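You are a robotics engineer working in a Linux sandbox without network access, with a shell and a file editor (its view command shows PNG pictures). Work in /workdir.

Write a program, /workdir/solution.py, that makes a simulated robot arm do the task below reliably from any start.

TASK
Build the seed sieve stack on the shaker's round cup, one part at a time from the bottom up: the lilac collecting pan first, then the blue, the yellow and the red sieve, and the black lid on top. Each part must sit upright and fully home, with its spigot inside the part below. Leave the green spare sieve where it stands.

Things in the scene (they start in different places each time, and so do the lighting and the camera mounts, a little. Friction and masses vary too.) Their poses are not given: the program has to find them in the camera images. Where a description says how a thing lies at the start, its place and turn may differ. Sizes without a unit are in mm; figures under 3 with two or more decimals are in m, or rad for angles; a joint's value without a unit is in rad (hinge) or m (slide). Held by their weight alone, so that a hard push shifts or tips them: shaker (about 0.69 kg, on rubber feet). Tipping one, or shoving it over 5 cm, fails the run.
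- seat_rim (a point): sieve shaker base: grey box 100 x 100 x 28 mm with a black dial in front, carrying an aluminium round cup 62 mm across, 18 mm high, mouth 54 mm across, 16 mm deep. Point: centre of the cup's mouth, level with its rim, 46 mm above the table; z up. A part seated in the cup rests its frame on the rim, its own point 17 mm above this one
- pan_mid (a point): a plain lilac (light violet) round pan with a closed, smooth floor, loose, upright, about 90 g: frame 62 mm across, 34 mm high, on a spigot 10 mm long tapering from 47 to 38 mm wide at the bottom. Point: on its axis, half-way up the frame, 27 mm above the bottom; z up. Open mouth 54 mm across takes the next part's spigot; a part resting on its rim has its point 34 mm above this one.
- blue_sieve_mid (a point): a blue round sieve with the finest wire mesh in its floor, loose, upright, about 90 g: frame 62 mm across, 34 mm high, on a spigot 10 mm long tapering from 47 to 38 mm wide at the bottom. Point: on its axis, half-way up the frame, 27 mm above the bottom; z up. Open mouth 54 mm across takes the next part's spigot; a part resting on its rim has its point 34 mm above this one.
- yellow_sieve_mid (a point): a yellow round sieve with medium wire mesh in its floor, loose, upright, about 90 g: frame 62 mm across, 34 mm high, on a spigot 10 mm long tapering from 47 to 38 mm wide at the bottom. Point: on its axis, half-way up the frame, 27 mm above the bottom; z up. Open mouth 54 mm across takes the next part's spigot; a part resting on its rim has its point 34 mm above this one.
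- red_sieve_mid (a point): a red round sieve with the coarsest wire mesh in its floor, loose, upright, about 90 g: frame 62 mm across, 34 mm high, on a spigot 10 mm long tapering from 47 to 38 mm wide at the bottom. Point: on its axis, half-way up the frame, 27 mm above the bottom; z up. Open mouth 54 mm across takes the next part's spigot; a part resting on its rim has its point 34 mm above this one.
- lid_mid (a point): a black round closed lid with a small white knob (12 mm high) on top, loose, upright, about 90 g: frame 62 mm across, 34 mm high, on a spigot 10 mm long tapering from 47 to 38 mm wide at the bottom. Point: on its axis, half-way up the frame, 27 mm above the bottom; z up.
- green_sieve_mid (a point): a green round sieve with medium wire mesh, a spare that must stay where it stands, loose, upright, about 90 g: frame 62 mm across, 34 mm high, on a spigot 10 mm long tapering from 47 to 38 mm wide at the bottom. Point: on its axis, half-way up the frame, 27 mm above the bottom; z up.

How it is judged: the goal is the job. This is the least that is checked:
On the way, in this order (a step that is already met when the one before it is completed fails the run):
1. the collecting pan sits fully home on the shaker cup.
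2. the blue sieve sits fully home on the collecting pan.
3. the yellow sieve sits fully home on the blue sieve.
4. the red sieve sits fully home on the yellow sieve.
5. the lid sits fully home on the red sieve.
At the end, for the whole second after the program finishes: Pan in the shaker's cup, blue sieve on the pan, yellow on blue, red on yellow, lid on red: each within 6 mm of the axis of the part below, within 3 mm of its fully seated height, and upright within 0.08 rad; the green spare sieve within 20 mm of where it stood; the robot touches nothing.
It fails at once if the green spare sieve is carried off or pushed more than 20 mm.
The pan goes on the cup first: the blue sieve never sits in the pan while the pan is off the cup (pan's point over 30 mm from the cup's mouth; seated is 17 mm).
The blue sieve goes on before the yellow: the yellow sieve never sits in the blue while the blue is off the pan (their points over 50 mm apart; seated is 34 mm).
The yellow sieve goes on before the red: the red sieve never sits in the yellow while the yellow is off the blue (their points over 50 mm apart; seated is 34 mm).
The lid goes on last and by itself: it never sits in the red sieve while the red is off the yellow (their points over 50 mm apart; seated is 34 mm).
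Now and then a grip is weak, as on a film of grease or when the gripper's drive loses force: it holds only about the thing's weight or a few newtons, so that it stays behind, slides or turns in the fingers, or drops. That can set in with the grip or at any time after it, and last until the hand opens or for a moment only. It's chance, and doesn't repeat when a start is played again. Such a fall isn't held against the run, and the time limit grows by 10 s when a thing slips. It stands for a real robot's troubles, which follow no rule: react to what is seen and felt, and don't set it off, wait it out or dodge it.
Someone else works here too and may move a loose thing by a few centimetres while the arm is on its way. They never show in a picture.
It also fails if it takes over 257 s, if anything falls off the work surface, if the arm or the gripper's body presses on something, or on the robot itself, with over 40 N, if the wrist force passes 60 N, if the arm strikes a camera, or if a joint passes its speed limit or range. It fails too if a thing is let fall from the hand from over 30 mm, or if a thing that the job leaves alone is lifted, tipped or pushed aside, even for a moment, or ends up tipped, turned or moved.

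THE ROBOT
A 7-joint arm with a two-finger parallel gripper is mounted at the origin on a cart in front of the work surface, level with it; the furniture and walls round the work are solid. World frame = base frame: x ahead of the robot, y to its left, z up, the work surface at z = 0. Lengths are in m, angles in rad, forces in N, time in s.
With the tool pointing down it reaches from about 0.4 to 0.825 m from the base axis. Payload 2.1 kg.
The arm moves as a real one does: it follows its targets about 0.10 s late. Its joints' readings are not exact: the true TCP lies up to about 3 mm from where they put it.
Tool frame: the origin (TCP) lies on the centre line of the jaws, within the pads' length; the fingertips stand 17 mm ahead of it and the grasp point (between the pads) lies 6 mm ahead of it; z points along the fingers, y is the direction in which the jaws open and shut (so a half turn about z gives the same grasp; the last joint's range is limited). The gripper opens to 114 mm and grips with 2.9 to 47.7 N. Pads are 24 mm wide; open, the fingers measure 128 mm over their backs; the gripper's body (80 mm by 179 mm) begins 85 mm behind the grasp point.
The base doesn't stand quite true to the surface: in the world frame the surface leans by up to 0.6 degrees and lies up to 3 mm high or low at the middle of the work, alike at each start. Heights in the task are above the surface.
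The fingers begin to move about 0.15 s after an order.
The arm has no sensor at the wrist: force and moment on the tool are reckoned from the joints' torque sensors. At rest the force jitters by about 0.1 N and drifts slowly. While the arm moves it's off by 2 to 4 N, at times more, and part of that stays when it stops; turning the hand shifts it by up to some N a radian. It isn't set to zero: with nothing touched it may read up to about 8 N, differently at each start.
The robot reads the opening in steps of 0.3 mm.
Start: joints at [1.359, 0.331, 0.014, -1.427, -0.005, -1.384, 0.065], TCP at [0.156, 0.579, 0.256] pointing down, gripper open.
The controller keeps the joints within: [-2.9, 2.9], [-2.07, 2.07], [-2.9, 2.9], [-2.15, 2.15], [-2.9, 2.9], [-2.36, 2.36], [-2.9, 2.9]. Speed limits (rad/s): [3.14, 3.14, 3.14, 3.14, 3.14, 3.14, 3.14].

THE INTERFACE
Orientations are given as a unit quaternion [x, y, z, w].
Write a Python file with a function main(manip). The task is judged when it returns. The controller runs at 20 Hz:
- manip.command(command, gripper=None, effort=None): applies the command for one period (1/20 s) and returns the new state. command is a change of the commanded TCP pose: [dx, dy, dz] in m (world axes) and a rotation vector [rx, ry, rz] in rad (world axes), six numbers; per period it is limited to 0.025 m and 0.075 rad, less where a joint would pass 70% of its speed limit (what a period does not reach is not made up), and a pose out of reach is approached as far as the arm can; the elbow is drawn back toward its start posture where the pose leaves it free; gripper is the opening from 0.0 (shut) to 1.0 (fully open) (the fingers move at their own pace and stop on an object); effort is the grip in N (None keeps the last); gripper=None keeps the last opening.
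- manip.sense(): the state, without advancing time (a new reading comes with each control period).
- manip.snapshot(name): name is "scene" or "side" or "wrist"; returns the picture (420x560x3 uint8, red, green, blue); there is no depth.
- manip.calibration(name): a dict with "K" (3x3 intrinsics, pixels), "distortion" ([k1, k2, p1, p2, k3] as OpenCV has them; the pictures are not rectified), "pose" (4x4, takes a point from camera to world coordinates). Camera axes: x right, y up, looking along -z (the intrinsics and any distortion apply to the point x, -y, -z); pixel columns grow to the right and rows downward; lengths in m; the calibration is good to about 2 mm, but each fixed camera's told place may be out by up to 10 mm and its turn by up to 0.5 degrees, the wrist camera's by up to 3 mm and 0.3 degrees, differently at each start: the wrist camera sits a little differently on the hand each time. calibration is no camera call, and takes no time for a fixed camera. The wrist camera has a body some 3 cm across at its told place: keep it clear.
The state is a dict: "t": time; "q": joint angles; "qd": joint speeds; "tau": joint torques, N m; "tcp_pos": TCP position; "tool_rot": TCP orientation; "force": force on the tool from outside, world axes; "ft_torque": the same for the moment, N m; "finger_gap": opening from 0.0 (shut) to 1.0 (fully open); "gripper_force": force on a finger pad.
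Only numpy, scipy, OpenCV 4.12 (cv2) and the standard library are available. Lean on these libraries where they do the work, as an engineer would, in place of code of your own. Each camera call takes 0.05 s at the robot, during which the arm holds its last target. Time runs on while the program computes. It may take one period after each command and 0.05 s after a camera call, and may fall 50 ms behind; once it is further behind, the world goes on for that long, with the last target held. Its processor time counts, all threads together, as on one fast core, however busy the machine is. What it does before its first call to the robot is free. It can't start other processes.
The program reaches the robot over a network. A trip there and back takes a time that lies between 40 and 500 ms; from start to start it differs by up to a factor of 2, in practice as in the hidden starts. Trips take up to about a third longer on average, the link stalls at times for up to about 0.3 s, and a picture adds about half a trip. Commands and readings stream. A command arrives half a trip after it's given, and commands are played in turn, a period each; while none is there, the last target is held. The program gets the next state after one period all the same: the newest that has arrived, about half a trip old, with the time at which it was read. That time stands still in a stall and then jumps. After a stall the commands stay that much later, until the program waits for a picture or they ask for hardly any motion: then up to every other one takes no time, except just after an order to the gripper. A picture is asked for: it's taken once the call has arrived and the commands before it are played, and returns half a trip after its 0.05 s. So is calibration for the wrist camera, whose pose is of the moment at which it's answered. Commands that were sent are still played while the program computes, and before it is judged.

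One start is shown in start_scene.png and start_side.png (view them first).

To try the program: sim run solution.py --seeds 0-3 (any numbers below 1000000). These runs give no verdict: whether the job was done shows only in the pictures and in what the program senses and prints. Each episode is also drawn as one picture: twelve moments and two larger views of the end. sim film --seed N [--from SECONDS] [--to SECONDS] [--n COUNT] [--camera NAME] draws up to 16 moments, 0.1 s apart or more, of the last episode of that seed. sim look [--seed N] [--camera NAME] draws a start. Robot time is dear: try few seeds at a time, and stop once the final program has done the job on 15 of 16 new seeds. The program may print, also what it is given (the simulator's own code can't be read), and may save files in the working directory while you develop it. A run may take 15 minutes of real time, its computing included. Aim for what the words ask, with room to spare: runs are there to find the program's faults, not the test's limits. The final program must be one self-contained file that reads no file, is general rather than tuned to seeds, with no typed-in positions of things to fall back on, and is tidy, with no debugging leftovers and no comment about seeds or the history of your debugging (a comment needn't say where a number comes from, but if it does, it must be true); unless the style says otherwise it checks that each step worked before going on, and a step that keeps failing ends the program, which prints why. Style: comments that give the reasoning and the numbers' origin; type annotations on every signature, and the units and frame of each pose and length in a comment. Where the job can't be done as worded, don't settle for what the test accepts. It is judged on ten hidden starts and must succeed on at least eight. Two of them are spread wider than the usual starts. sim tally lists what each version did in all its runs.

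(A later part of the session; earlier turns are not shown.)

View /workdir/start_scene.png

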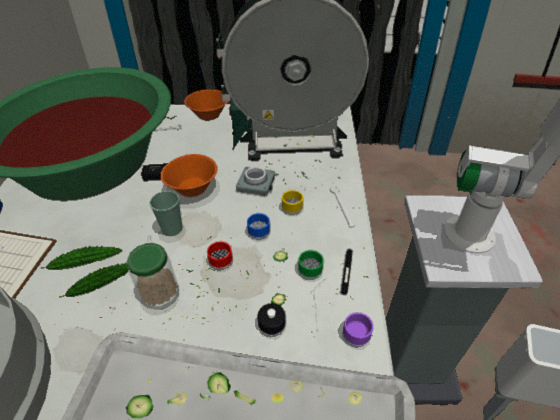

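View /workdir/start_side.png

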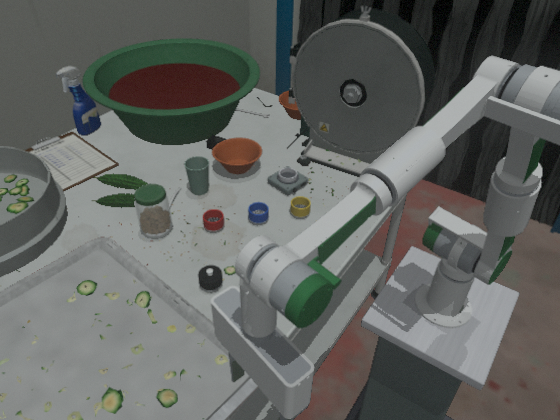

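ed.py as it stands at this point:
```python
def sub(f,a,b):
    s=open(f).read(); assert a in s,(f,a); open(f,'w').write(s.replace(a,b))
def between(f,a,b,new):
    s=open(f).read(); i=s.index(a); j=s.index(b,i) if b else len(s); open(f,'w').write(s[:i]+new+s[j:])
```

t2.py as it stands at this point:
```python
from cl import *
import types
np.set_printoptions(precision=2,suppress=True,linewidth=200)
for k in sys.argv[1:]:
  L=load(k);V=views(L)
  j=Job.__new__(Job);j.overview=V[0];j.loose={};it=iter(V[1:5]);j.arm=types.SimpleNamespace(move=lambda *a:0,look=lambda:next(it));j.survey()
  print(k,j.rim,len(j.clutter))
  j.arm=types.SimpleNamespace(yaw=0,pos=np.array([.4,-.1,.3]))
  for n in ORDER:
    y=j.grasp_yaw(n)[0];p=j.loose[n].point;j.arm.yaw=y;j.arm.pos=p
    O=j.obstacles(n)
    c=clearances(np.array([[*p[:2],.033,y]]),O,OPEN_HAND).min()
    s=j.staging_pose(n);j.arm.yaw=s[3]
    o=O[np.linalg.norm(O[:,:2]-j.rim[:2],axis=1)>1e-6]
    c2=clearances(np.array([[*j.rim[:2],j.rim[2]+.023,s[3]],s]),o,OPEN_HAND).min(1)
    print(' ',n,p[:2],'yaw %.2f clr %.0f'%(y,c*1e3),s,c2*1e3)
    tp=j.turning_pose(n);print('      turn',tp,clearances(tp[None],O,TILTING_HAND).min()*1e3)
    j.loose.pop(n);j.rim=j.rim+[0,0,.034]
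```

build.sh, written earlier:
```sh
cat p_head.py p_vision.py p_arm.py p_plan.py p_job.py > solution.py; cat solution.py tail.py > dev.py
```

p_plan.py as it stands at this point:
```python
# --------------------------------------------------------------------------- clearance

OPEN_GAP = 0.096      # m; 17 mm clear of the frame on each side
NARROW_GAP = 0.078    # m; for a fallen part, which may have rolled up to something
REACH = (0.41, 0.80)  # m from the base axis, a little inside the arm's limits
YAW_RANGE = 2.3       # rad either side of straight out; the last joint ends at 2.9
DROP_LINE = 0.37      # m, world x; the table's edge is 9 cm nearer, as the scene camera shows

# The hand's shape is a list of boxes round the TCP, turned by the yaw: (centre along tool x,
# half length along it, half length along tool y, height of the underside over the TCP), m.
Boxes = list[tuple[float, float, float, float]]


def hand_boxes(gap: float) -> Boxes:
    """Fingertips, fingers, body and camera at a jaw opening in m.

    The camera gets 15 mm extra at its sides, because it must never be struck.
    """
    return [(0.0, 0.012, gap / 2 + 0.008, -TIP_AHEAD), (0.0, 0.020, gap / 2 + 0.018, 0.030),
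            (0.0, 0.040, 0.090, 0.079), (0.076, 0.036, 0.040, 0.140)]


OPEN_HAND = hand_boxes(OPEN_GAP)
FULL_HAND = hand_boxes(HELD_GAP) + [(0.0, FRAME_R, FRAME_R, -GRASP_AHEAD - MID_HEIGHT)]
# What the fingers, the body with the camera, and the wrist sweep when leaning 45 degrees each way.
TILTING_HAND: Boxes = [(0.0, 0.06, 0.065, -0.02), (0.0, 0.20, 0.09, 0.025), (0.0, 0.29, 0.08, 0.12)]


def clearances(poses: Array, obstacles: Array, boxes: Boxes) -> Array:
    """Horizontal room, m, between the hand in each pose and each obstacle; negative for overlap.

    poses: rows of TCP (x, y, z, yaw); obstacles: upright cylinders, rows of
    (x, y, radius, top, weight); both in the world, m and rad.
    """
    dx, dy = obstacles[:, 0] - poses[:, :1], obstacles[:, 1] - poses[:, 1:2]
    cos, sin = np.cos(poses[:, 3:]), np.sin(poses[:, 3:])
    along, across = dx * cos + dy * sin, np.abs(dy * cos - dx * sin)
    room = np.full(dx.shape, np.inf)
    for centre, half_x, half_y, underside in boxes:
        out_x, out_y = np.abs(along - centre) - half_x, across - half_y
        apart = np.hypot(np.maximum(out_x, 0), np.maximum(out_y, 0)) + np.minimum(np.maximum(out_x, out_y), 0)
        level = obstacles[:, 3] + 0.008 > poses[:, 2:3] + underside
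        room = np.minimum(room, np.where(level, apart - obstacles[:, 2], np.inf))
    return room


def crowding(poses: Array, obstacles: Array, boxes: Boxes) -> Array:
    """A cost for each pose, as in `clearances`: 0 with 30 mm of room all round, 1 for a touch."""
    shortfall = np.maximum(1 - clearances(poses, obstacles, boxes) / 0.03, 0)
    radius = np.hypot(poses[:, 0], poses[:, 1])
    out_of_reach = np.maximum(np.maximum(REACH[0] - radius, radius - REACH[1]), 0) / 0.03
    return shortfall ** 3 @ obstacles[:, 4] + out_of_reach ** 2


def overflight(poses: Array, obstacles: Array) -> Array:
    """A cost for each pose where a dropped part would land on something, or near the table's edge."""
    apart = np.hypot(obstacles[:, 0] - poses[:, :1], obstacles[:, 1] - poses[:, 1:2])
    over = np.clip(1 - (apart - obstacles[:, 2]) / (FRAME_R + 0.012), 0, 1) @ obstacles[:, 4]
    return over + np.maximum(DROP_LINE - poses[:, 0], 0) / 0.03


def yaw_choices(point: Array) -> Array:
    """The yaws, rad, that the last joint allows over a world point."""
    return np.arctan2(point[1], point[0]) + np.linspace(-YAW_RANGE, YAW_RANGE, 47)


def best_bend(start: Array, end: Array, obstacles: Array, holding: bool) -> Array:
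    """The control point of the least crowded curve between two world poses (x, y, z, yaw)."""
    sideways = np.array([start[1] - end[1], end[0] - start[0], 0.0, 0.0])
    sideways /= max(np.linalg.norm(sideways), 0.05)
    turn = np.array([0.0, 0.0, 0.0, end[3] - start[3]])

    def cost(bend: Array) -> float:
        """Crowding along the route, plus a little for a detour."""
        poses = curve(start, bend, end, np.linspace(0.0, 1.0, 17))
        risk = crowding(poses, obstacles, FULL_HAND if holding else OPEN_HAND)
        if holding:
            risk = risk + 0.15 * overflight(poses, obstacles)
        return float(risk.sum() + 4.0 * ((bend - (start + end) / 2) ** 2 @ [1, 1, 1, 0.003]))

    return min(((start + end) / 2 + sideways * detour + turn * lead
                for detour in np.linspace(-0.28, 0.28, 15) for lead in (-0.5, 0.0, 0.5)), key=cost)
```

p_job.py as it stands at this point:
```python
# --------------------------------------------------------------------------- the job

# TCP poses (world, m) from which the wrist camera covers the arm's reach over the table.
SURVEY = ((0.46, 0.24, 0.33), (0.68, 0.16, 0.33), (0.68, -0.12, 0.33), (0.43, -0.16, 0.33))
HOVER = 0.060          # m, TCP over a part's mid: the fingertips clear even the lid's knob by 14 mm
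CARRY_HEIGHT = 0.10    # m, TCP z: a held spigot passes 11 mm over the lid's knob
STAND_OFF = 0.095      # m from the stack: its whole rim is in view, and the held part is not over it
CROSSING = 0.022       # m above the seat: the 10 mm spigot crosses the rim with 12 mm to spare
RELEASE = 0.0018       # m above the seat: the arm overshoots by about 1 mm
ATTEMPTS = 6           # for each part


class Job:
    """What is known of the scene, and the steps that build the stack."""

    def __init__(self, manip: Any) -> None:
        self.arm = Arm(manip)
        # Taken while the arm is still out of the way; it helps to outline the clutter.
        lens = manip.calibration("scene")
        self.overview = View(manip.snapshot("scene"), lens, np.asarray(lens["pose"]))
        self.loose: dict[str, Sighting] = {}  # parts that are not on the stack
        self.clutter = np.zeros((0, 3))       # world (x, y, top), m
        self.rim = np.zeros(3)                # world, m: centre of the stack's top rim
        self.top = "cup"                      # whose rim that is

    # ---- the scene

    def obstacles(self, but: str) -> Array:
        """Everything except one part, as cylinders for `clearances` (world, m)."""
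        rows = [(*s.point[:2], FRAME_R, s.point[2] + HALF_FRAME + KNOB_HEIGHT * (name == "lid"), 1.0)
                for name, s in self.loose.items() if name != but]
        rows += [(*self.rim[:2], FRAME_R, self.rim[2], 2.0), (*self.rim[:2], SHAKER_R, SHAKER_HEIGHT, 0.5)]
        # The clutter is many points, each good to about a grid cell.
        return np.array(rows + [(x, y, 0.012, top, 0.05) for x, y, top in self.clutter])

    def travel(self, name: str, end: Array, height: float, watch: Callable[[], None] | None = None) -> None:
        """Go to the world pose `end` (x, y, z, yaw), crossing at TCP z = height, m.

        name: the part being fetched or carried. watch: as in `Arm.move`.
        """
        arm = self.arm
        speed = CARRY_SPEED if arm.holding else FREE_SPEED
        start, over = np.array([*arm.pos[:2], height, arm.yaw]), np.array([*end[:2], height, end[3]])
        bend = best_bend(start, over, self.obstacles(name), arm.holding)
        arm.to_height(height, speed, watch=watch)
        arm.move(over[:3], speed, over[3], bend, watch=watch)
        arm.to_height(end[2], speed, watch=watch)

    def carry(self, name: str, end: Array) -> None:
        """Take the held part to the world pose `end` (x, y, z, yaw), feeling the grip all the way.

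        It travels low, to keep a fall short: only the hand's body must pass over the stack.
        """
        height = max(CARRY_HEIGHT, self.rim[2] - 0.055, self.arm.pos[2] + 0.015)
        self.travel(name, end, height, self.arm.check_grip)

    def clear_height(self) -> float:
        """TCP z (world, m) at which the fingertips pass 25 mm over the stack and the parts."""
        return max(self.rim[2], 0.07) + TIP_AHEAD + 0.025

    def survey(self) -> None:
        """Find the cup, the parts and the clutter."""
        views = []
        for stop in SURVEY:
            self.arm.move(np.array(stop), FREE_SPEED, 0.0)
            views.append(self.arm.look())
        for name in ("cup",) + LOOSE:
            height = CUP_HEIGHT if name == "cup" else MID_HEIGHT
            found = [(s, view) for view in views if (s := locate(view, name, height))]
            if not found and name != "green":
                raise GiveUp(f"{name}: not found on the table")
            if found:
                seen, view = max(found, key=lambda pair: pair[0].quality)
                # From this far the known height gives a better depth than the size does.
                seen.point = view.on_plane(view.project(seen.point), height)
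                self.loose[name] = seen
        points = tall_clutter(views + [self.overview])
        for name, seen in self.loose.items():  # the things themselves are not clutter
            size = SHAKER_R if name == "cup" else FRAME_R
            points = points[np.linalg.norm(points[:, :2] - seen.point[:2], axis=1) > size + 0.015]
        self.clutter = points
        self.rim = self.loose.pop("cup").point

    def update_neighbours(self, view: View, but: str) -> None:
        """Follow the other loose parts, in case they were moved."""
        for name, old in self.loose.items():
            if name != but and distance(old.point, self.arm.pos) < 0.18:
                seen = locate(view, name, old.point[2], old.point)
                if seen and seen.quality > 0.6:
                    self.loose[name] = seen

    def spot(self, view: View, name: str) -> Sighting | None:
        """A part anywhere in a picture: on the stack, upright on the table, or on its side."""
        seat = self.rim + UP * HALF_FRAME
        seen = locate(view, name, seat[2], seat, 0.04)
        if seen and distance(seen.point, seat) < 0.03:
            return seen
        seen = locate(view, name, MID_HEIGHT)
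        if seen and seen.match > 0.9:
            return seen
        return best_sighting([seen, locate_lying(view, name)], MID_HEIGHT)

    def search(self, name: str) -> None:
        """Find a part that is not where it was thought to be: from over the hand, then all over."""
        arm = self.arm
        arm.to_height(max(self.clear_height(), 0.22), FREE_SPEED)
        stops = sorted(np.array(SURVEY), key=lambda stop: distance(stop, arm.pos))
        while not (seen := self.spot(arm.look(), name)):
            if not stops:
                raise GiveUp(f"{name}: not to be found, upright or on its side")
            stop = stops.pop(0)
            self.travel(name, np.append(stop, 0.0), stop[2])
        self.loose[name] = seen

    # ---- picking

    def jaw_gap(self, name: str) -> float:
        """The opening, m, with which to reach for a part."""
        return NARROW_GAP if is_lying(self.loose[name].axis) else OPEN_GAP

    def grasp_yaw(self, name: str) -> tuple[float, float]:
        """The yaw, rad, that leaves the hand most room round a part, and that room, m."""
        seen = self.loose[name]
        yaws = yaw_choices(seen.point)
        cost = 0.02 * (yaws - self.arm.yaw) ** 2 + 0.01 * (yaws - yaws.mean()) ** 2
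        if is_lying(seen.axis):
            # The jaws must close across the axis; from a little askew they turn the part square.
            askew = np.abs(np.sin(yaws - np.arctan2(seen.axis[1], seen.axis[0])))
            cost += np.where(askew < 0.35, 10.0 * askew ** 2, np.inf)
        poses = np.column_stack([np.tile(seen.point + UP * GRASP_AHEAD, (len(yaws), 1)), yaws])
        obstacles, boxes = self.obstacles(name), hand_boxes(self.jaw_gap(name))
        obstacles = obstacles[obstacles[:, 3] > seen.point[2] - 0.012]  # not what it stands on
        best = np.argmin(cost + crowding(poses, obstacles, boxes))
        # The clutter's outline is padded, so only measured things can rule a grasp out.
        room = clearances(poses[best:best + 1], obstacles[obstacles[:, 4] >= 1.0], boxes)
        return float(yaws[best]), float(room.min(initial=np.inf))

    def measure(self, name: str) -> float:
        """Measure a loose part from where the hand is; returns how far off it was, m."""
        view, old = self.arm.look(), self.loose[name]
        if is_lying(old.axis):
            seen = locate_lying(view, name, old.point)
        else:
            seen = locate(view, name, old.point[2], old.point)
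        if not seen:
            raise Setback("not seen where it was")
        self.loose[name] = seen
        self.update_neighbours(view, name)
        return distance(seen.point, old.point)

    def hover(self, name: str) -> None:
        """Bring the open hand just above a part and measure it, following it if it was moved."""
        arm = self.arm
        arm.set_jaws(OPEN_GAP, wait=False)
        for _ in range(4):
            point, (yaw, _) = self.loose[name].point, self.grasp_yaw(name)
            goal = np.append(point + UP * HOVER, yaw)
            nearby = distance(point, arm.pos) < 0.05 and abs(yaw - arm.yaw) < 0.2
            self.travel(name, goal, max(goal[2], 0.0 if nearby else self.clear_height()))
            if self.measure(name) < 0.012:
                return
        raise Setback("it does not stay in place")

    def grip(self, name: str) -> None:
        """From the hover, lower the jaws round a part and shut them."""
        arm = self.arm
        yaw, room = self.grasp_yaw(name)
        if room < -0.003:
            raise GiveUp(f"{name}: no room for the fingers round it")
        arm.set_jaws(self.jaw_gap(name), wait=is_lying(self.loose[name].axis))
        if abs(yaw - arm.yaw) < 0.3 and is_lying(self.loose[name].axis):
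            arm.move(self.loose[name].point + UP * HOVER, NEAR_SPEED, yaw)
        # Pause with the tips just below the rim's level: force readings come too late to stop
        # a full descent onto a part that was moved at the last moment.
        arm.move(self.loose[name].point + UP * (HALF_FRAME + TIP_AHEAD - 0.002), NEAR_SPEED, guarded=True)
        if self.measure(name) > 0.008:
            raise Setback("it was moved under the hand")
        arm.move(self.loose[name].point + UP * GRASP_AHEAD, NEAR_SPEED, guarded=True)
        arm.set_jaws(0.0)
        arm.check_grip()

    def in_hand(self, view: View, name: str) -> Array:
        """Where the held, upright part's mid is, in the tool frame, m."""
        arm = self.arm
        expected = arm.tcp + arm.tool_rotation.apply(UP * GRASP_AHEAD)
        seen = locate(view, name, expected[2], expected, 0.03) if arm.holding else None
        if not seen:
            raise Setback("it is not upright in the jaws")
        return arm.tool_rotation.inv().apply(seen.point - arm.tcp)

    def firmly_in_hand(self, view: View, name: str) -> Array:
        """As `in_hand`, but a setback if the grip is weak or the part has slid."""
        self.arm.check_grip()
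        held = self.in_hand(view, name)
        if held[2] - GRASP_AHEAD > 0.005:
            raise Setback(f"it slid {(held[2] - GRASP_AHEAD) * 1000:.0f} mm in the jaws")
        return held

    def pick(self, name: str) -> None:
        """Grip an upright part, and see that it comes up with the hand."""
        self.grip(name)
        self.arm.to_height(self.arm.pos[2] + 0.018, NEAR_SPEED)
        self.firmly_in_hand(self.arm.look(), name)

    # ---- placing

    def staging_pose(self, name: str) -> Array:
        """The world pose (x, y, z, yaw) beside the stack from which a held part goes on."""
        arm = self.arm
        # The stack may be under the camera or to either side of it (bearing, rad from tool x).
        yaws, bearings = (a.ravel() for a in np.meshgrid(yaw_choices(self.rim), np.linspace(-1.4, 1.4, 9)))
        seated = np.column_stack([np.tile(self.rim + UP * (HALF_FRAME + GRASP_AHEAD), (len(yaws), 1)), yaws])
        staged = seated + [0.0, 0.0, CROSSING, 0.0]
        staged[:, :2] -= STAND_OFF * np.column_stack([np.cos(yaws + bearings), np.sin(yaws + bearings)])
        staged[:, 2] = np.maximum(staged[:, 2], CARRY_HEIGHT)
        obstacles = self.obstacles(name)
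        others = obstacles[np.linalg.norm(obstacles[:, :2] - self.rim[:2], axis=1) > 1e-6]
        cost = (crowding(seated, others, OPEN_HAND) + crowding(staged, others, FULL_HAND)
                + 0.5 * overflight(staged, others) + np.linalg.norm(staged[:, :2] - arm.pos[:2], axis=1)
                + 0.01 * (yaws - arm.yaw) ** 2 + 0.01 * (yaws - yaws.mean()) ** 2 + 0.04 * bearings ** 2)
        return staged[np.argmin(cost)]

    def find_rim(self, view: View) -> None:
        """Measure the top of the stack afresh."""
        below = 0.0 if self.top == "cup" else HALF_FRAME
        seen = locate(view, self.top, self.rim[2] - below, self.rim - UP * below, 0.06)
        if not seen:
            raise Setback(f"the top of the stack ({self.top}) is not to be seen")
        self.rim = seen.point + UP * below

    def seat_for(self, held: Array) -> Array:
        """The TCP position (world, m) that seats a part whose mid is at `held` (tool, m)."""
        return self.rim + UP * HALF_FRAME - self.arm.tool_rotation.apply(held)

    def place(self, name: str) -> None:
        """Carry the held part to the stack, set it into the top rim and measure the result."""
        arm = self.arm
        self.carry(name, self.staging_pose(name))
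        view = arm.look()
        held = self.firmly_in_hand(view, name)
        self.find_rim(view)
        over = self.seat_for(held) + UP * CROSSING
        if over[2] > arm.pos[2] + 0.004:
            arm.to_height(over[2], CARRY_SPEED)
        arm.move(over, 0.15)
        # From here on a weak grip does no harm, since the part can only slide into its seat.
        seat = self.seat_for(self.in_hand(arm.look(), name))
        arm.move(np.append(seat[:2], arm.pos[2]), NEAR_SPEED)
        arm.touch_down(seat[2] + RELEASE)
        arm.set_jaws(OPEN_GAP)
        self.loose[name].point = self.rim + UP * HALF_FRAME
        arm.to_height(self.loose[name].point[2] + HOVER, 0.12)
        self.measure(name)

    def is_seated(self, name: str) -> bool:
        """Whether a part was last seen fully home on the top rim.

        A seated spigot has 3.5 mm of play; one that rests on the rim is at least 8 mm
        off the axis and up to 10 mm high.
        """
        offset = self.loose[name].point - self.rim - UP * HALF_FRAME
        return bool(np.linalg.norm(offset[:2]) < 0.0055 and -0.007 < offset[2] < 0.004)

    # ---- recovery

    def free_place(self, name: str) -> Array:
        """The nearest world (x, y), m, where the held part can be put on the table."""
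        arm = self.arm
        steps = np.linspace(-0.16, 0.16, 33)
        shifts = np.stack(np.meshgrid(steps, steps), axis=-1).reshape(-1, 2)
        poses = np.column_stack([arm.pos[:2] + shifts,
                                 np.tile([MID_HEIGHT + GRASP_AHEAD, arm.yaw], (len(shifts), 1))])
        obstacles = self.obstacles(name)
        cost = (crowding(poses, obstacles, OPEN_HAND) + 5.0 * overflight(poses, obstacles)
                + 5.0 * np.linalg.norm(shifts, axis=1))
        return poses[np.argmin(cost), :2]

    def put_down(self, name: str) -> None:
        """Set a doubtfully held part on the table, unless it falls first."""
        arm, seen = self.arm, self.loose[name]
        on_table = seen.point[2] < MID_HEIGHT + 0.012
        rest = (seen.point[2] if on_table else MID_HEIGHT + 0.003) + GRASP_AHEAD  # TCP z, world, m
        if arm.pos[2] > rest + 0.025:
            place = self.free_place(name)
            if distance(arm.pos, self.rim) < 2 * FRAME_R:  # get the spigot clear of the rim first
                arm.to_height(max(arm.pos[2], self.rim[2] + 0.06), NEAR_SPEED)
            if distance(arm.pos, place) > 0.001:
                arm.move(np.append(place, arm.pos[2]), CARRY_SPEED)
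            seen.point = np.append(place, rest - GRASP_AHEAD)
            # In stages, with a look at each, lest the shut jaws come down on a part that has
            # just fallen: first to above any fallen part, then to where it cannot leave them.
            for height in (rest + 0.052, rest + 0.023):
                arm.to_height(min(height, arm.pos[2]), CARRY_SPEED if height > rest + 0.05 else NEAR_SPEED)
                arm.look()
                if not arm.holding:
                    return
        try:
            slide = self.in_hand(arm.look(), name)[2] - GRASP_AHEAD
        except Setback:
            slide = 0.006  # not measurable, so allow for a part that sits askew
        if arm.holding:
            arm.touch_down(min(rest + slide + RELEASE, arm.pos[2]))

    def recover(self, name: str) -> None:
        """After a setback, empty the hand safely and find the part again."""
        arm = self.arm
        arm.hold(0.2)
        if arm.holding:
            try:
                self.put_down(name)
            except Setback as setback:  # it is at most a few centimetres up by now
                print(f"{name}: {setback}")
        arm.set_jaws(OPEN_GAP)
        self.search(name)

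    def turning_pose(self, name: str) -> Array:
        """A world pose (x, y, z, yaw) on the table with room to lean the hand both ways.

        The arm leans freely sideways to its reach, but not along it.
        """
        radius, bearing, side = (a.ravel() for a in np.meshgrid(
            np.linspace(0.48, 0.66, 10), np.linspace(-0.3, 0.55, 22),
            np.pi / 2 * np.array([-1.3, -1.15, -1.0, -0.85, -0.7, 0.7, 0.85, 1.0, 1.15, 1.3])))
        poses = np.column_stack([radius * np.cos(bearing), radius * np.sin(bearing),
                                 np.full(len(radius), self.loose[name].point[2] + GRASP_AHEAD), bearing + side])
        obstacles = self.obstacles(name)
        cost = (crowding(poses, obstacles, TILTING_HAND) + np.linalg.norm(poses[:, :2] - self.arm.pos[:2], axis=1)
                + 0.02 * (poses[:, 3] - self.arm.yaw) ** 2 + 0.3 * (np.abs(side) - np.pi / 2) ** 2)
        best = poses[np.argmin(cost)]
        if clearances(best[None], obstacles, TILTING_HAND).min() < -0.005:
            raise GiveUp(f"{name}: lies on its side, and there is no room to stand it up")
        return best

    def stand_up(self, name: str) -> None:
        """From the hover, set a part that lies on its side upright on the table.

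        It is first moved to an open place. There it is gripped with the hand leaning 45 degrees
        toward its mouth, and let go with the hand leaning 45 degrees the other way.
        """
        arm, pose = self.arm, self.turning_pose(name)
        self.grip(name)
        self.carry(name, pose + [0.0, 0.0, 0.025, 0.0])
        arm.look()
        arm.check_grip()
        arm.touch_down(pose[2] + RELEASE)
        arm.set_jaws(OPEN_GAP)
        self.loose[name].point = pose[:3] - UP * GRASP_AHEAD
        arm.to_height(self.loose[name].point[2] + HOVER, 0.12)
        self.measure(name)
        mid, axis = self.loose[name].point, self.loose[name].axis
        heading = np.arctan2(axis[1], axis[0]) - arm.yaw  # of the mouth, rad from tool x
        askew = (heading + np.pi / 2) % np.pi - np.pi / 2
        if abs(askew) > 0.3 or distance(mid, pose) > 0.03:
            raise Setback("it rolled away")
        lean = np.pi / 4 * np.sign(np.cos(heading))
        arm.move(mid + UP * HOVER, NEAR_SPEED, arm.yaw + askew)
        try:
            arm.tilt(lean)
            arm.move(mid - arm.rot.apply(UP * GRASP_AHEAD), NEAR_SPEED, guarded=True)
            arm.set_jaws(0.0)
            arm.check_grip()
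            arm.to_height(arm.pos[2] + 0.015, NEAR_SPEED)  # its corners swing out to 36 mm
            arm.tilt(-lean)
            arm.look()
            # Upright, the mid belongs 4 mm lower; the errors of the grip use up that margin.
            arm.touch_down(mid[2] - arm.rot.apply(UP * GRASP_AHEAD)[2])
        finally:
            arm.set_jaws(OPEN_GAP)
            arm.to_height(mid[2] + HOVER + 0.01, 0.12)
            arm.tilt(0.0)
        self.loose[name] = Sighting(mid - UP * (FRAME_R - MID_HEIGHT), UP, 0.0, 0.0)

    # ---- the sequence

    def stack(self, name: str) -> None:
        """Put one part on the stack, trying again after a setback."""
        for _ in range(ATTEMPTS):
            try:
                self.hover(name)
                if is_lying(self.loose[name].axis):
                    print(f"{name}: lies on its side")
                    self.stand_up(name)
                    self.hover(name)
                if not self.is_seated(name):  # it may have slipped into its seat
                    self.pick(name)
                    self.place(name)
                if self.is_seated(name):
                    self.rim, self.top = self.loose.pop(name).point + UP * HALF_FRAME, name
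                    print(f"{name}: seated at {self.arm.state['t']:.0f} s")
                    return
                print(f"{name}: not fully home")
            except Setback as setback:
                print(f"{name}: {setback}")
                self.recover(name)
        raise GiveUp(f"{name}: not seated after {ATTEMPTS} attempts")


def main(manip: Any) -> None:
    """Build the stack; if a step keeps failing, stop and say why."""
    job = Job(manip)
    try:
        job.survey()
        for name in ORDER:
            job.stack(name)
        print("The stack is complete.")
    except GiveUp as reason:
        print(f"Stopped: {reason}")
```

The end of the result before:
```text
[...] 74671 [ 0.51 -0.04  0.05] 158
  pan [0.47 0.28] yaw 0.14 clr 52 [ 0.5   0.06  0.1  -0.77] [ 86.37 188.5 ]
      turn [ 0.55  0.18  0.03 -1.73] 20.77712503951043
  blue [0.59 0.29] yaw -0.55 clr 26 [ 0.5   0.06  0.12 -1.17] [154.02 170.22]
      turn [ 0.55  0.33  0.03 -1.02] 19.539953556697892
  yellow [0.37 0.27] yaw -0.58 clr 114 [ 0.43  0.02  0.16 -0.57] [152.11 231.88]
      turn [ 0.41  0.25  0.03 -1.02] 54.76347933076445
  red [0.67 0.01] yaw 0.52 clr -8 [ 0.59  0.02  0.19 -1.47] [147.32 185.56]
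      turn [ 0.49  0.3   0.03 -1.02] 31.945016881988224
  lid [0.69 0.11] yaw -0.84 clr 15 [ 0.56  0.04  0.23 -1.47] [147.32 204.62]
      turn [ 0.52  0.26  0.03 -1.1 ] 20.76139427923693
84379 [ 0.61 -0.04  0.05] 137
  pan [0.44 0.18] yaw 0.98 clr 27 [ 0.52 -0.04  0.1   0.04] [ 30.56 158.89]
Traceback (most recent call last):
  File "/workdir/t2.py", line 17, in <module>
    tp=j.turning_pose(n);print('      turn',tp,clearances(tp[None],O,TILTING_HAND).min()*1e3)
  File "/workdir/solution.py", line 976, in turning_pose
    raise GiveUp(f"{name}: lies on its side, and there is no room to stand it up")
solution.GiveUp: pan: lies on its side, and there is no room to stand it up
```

```bash
cd /workdir; python3 - <<'E'
from ed import *
sub('p_plan.py','(0.0, 0.20, 0.09, 0.025)','(0.0, 0.20, 0.09, 0.032)')
sub('p_job.py','''        self.top = "cup"   ''','''        self.leftmost = 0.0                   # world y, m, up to which the table is known to be flat
        self.top = "cup"   ''')
sub('p_job.py','''        self.top = "cup"                      # whose rim that is
''','')
sub('p_job.py','''        self.leftmost = 0.0 ''','''        self.top = "cup"                      # whose rim that is
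        self.leftmost = 0.0 ''')
sub('p_job.py','''        self.clutter = points
''','''        self.clutter = points
        # Things too low for the clutter map, such as a tray, may lie beyond the outermost part.
        self.leftmost = max(float(seen.point[1]) for seen in self.loose.values())
''')
sub('p_job.py','''    def free_place(''','''    def astray(self, poses: Array) -> Array:
        """A cost for each world pose (x, y, z, yaw) that is outside the area known to be flat."""
        return np.maximum(poses[:, 1] - self.leftmost, 0) / 0.02

    def free_place(''')
sub('p_job.py','''                + 5.0 * np.linalg.norm(shifts, axis=1))''','''                + self.astray(poses) + 5.0 * np.linalg.norm(shifts, axis=1))''')
sub('p_job.py','''        cost = (crowding(poses, obstacles, TILTING_HAND) + np.linalg.norm(poses[:, :2] - self.arm.pos[:2], axis=1)
''','''        cost = (crowding(poses, obstacles, TILTING_HAND) + self.astray(poses) + overflight(poses, obstacles)
                + np.linalg.norm(poses[:, :2] - self.arm.pos[:2], axis=1)
''')
sub('p_job.py','np.linspace(0.48, 0.66, 10), np.linspace(-0.3, 0.55, 22)','np.linspace(0.47, 0.67, 11), np.linspace(-0.4, 0.65, 27)')
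E
sh build.sh; python3 t2.py 70711 76684 74671 84379 | grep turn
cat > hook_drop2.py <<'E'
# test only: let go of chosen parts once in mid-carry, to exercise the recovery
_todo=dict(PLAN)
_sp=Job.carry
def _carry(self,name,end):
    if name in _todo and not is_lying(self.loose[name].axis):
        mode,share=_todo.pop(name);a=self.arm;p0=a.pos.copy();done=[]
        def watch():
            far=distance(a.pos,p0)/max(distance(end,p0),1e-3)
            if not done and far>share:
                done.append(1);print('TEST',mode,name,a.state['t'])
                a.manip.command(np.zeros(6),**({'gripper':.6} if mode=='drop' else {'effort':4.0}))
                if mode=='drop':
                    for _ in range(5): a.step(a.pos,a.rot)
                    a.manip.command(np.zeros(6),gripper=0.)
            a.check_grip()
        return self.travel(name,end,max(CARRY_HEIGHT+.04*(mode=='drop'),self.rim[2]-.055),watch)
    _sp(self,name,end)
Job.carry=_carry
E
cat > mk.sh <<'E'
python3 - "$1" "$2" <<'F'
import sys;open('dev2.py','w').write(open('dev.py').read().replace('#HOOK',open(sys.argv[1]).read().replace('PLAN',sys.argv[2])))
F
E
sh mk.sh hook_drop2.py "pan=('weak',.5),yellow=('drop',.4),lid=('drop',.4)"; sim run dev2.py --seeds 6
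```

```text
      turn [0.42 0.29 0.03 2.18] 32.800437029560676
      turn [0.61 0.15 0.03 1.58] 12.734906375079454
      turn [ 0.47 -0.02  0.03  2.01] 9.650429451956388
      turn [0.57 0.05 0.03 1.66] 37.50421516413828
      turn [0.56 0.3  0.03 2.06] 12.143648949655649
      turn [ 0.47 -0.02  0.03 -1.37] 14.31709320761239
      turn [ 0.59  0.15  0.03 -1.8 ] 20.245877008062017
      turn [ 0.6   0.26  0.03 -1.16] 16.976062032702632
      turn [ 0.45  0.15  0.03 -1.24] 58.40707127899608
      turn [ 0.4   0.28  0.03 -0.96] 105.27198849815619
      turn [ 0.49  0.21  0.03 -0.69] 12.92922496406058
      turn [ 0.59  0.28  0.03 -1.36] 15.428652863861108
      turn [ 0.39  0.27  0.03 -0.96] 79.47279677985041
      turn [ 0.6   0.26  0.03 -1.4 ] 15.360588960185426
      turn [ 0.6   0.26  0.03 -1.4 ] 15.360588960185426
      turn [ 0.45  0.15  0.03 -1.24] 22.956307801713997
      turn [ 0.46  0.08  0.03 -1.64] 29.457584626362166
      turn [ 0.46  0.11  0.03 -1.56] 33.83828113383006
      turn [ 0.57  0.31  0.03 -1.08] 18.009497656979857
      turn [ 0.43  0.27  0.03 -1.  ] 41.179864518899905
seed 6: ran (248.12 s, 6.19 s of it while the program computed)
  peaks (forces smoothed over 0.04 s; joint_speed as a share of its limit): {'wrist_N': 4.3, 'joint_speed': 0.36}
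  printed:
    pan: the grip has weakened to 10.7 N
    TEST weak pan 35.925
    pan: the grip has weakened to 4.0 N
    pan: seated at 65 s
    blue: seated at 84 s
    TEST drop yellow 94.75
    yellow: the grip has weakened to 1.1 N
    yellow: lies on its side
    yellow: seated at 152 s
    red: seated at 174 s
    TEST drop lid 184.9417
    lid: the grip has weakened to 5.3 N
    lid: lies on its side
    lid: seated at 246 s
    The stack is complete.
    saved 84379
seed 6 drawn, picture: /workdir/pics/film_9_6.png
1 run
```

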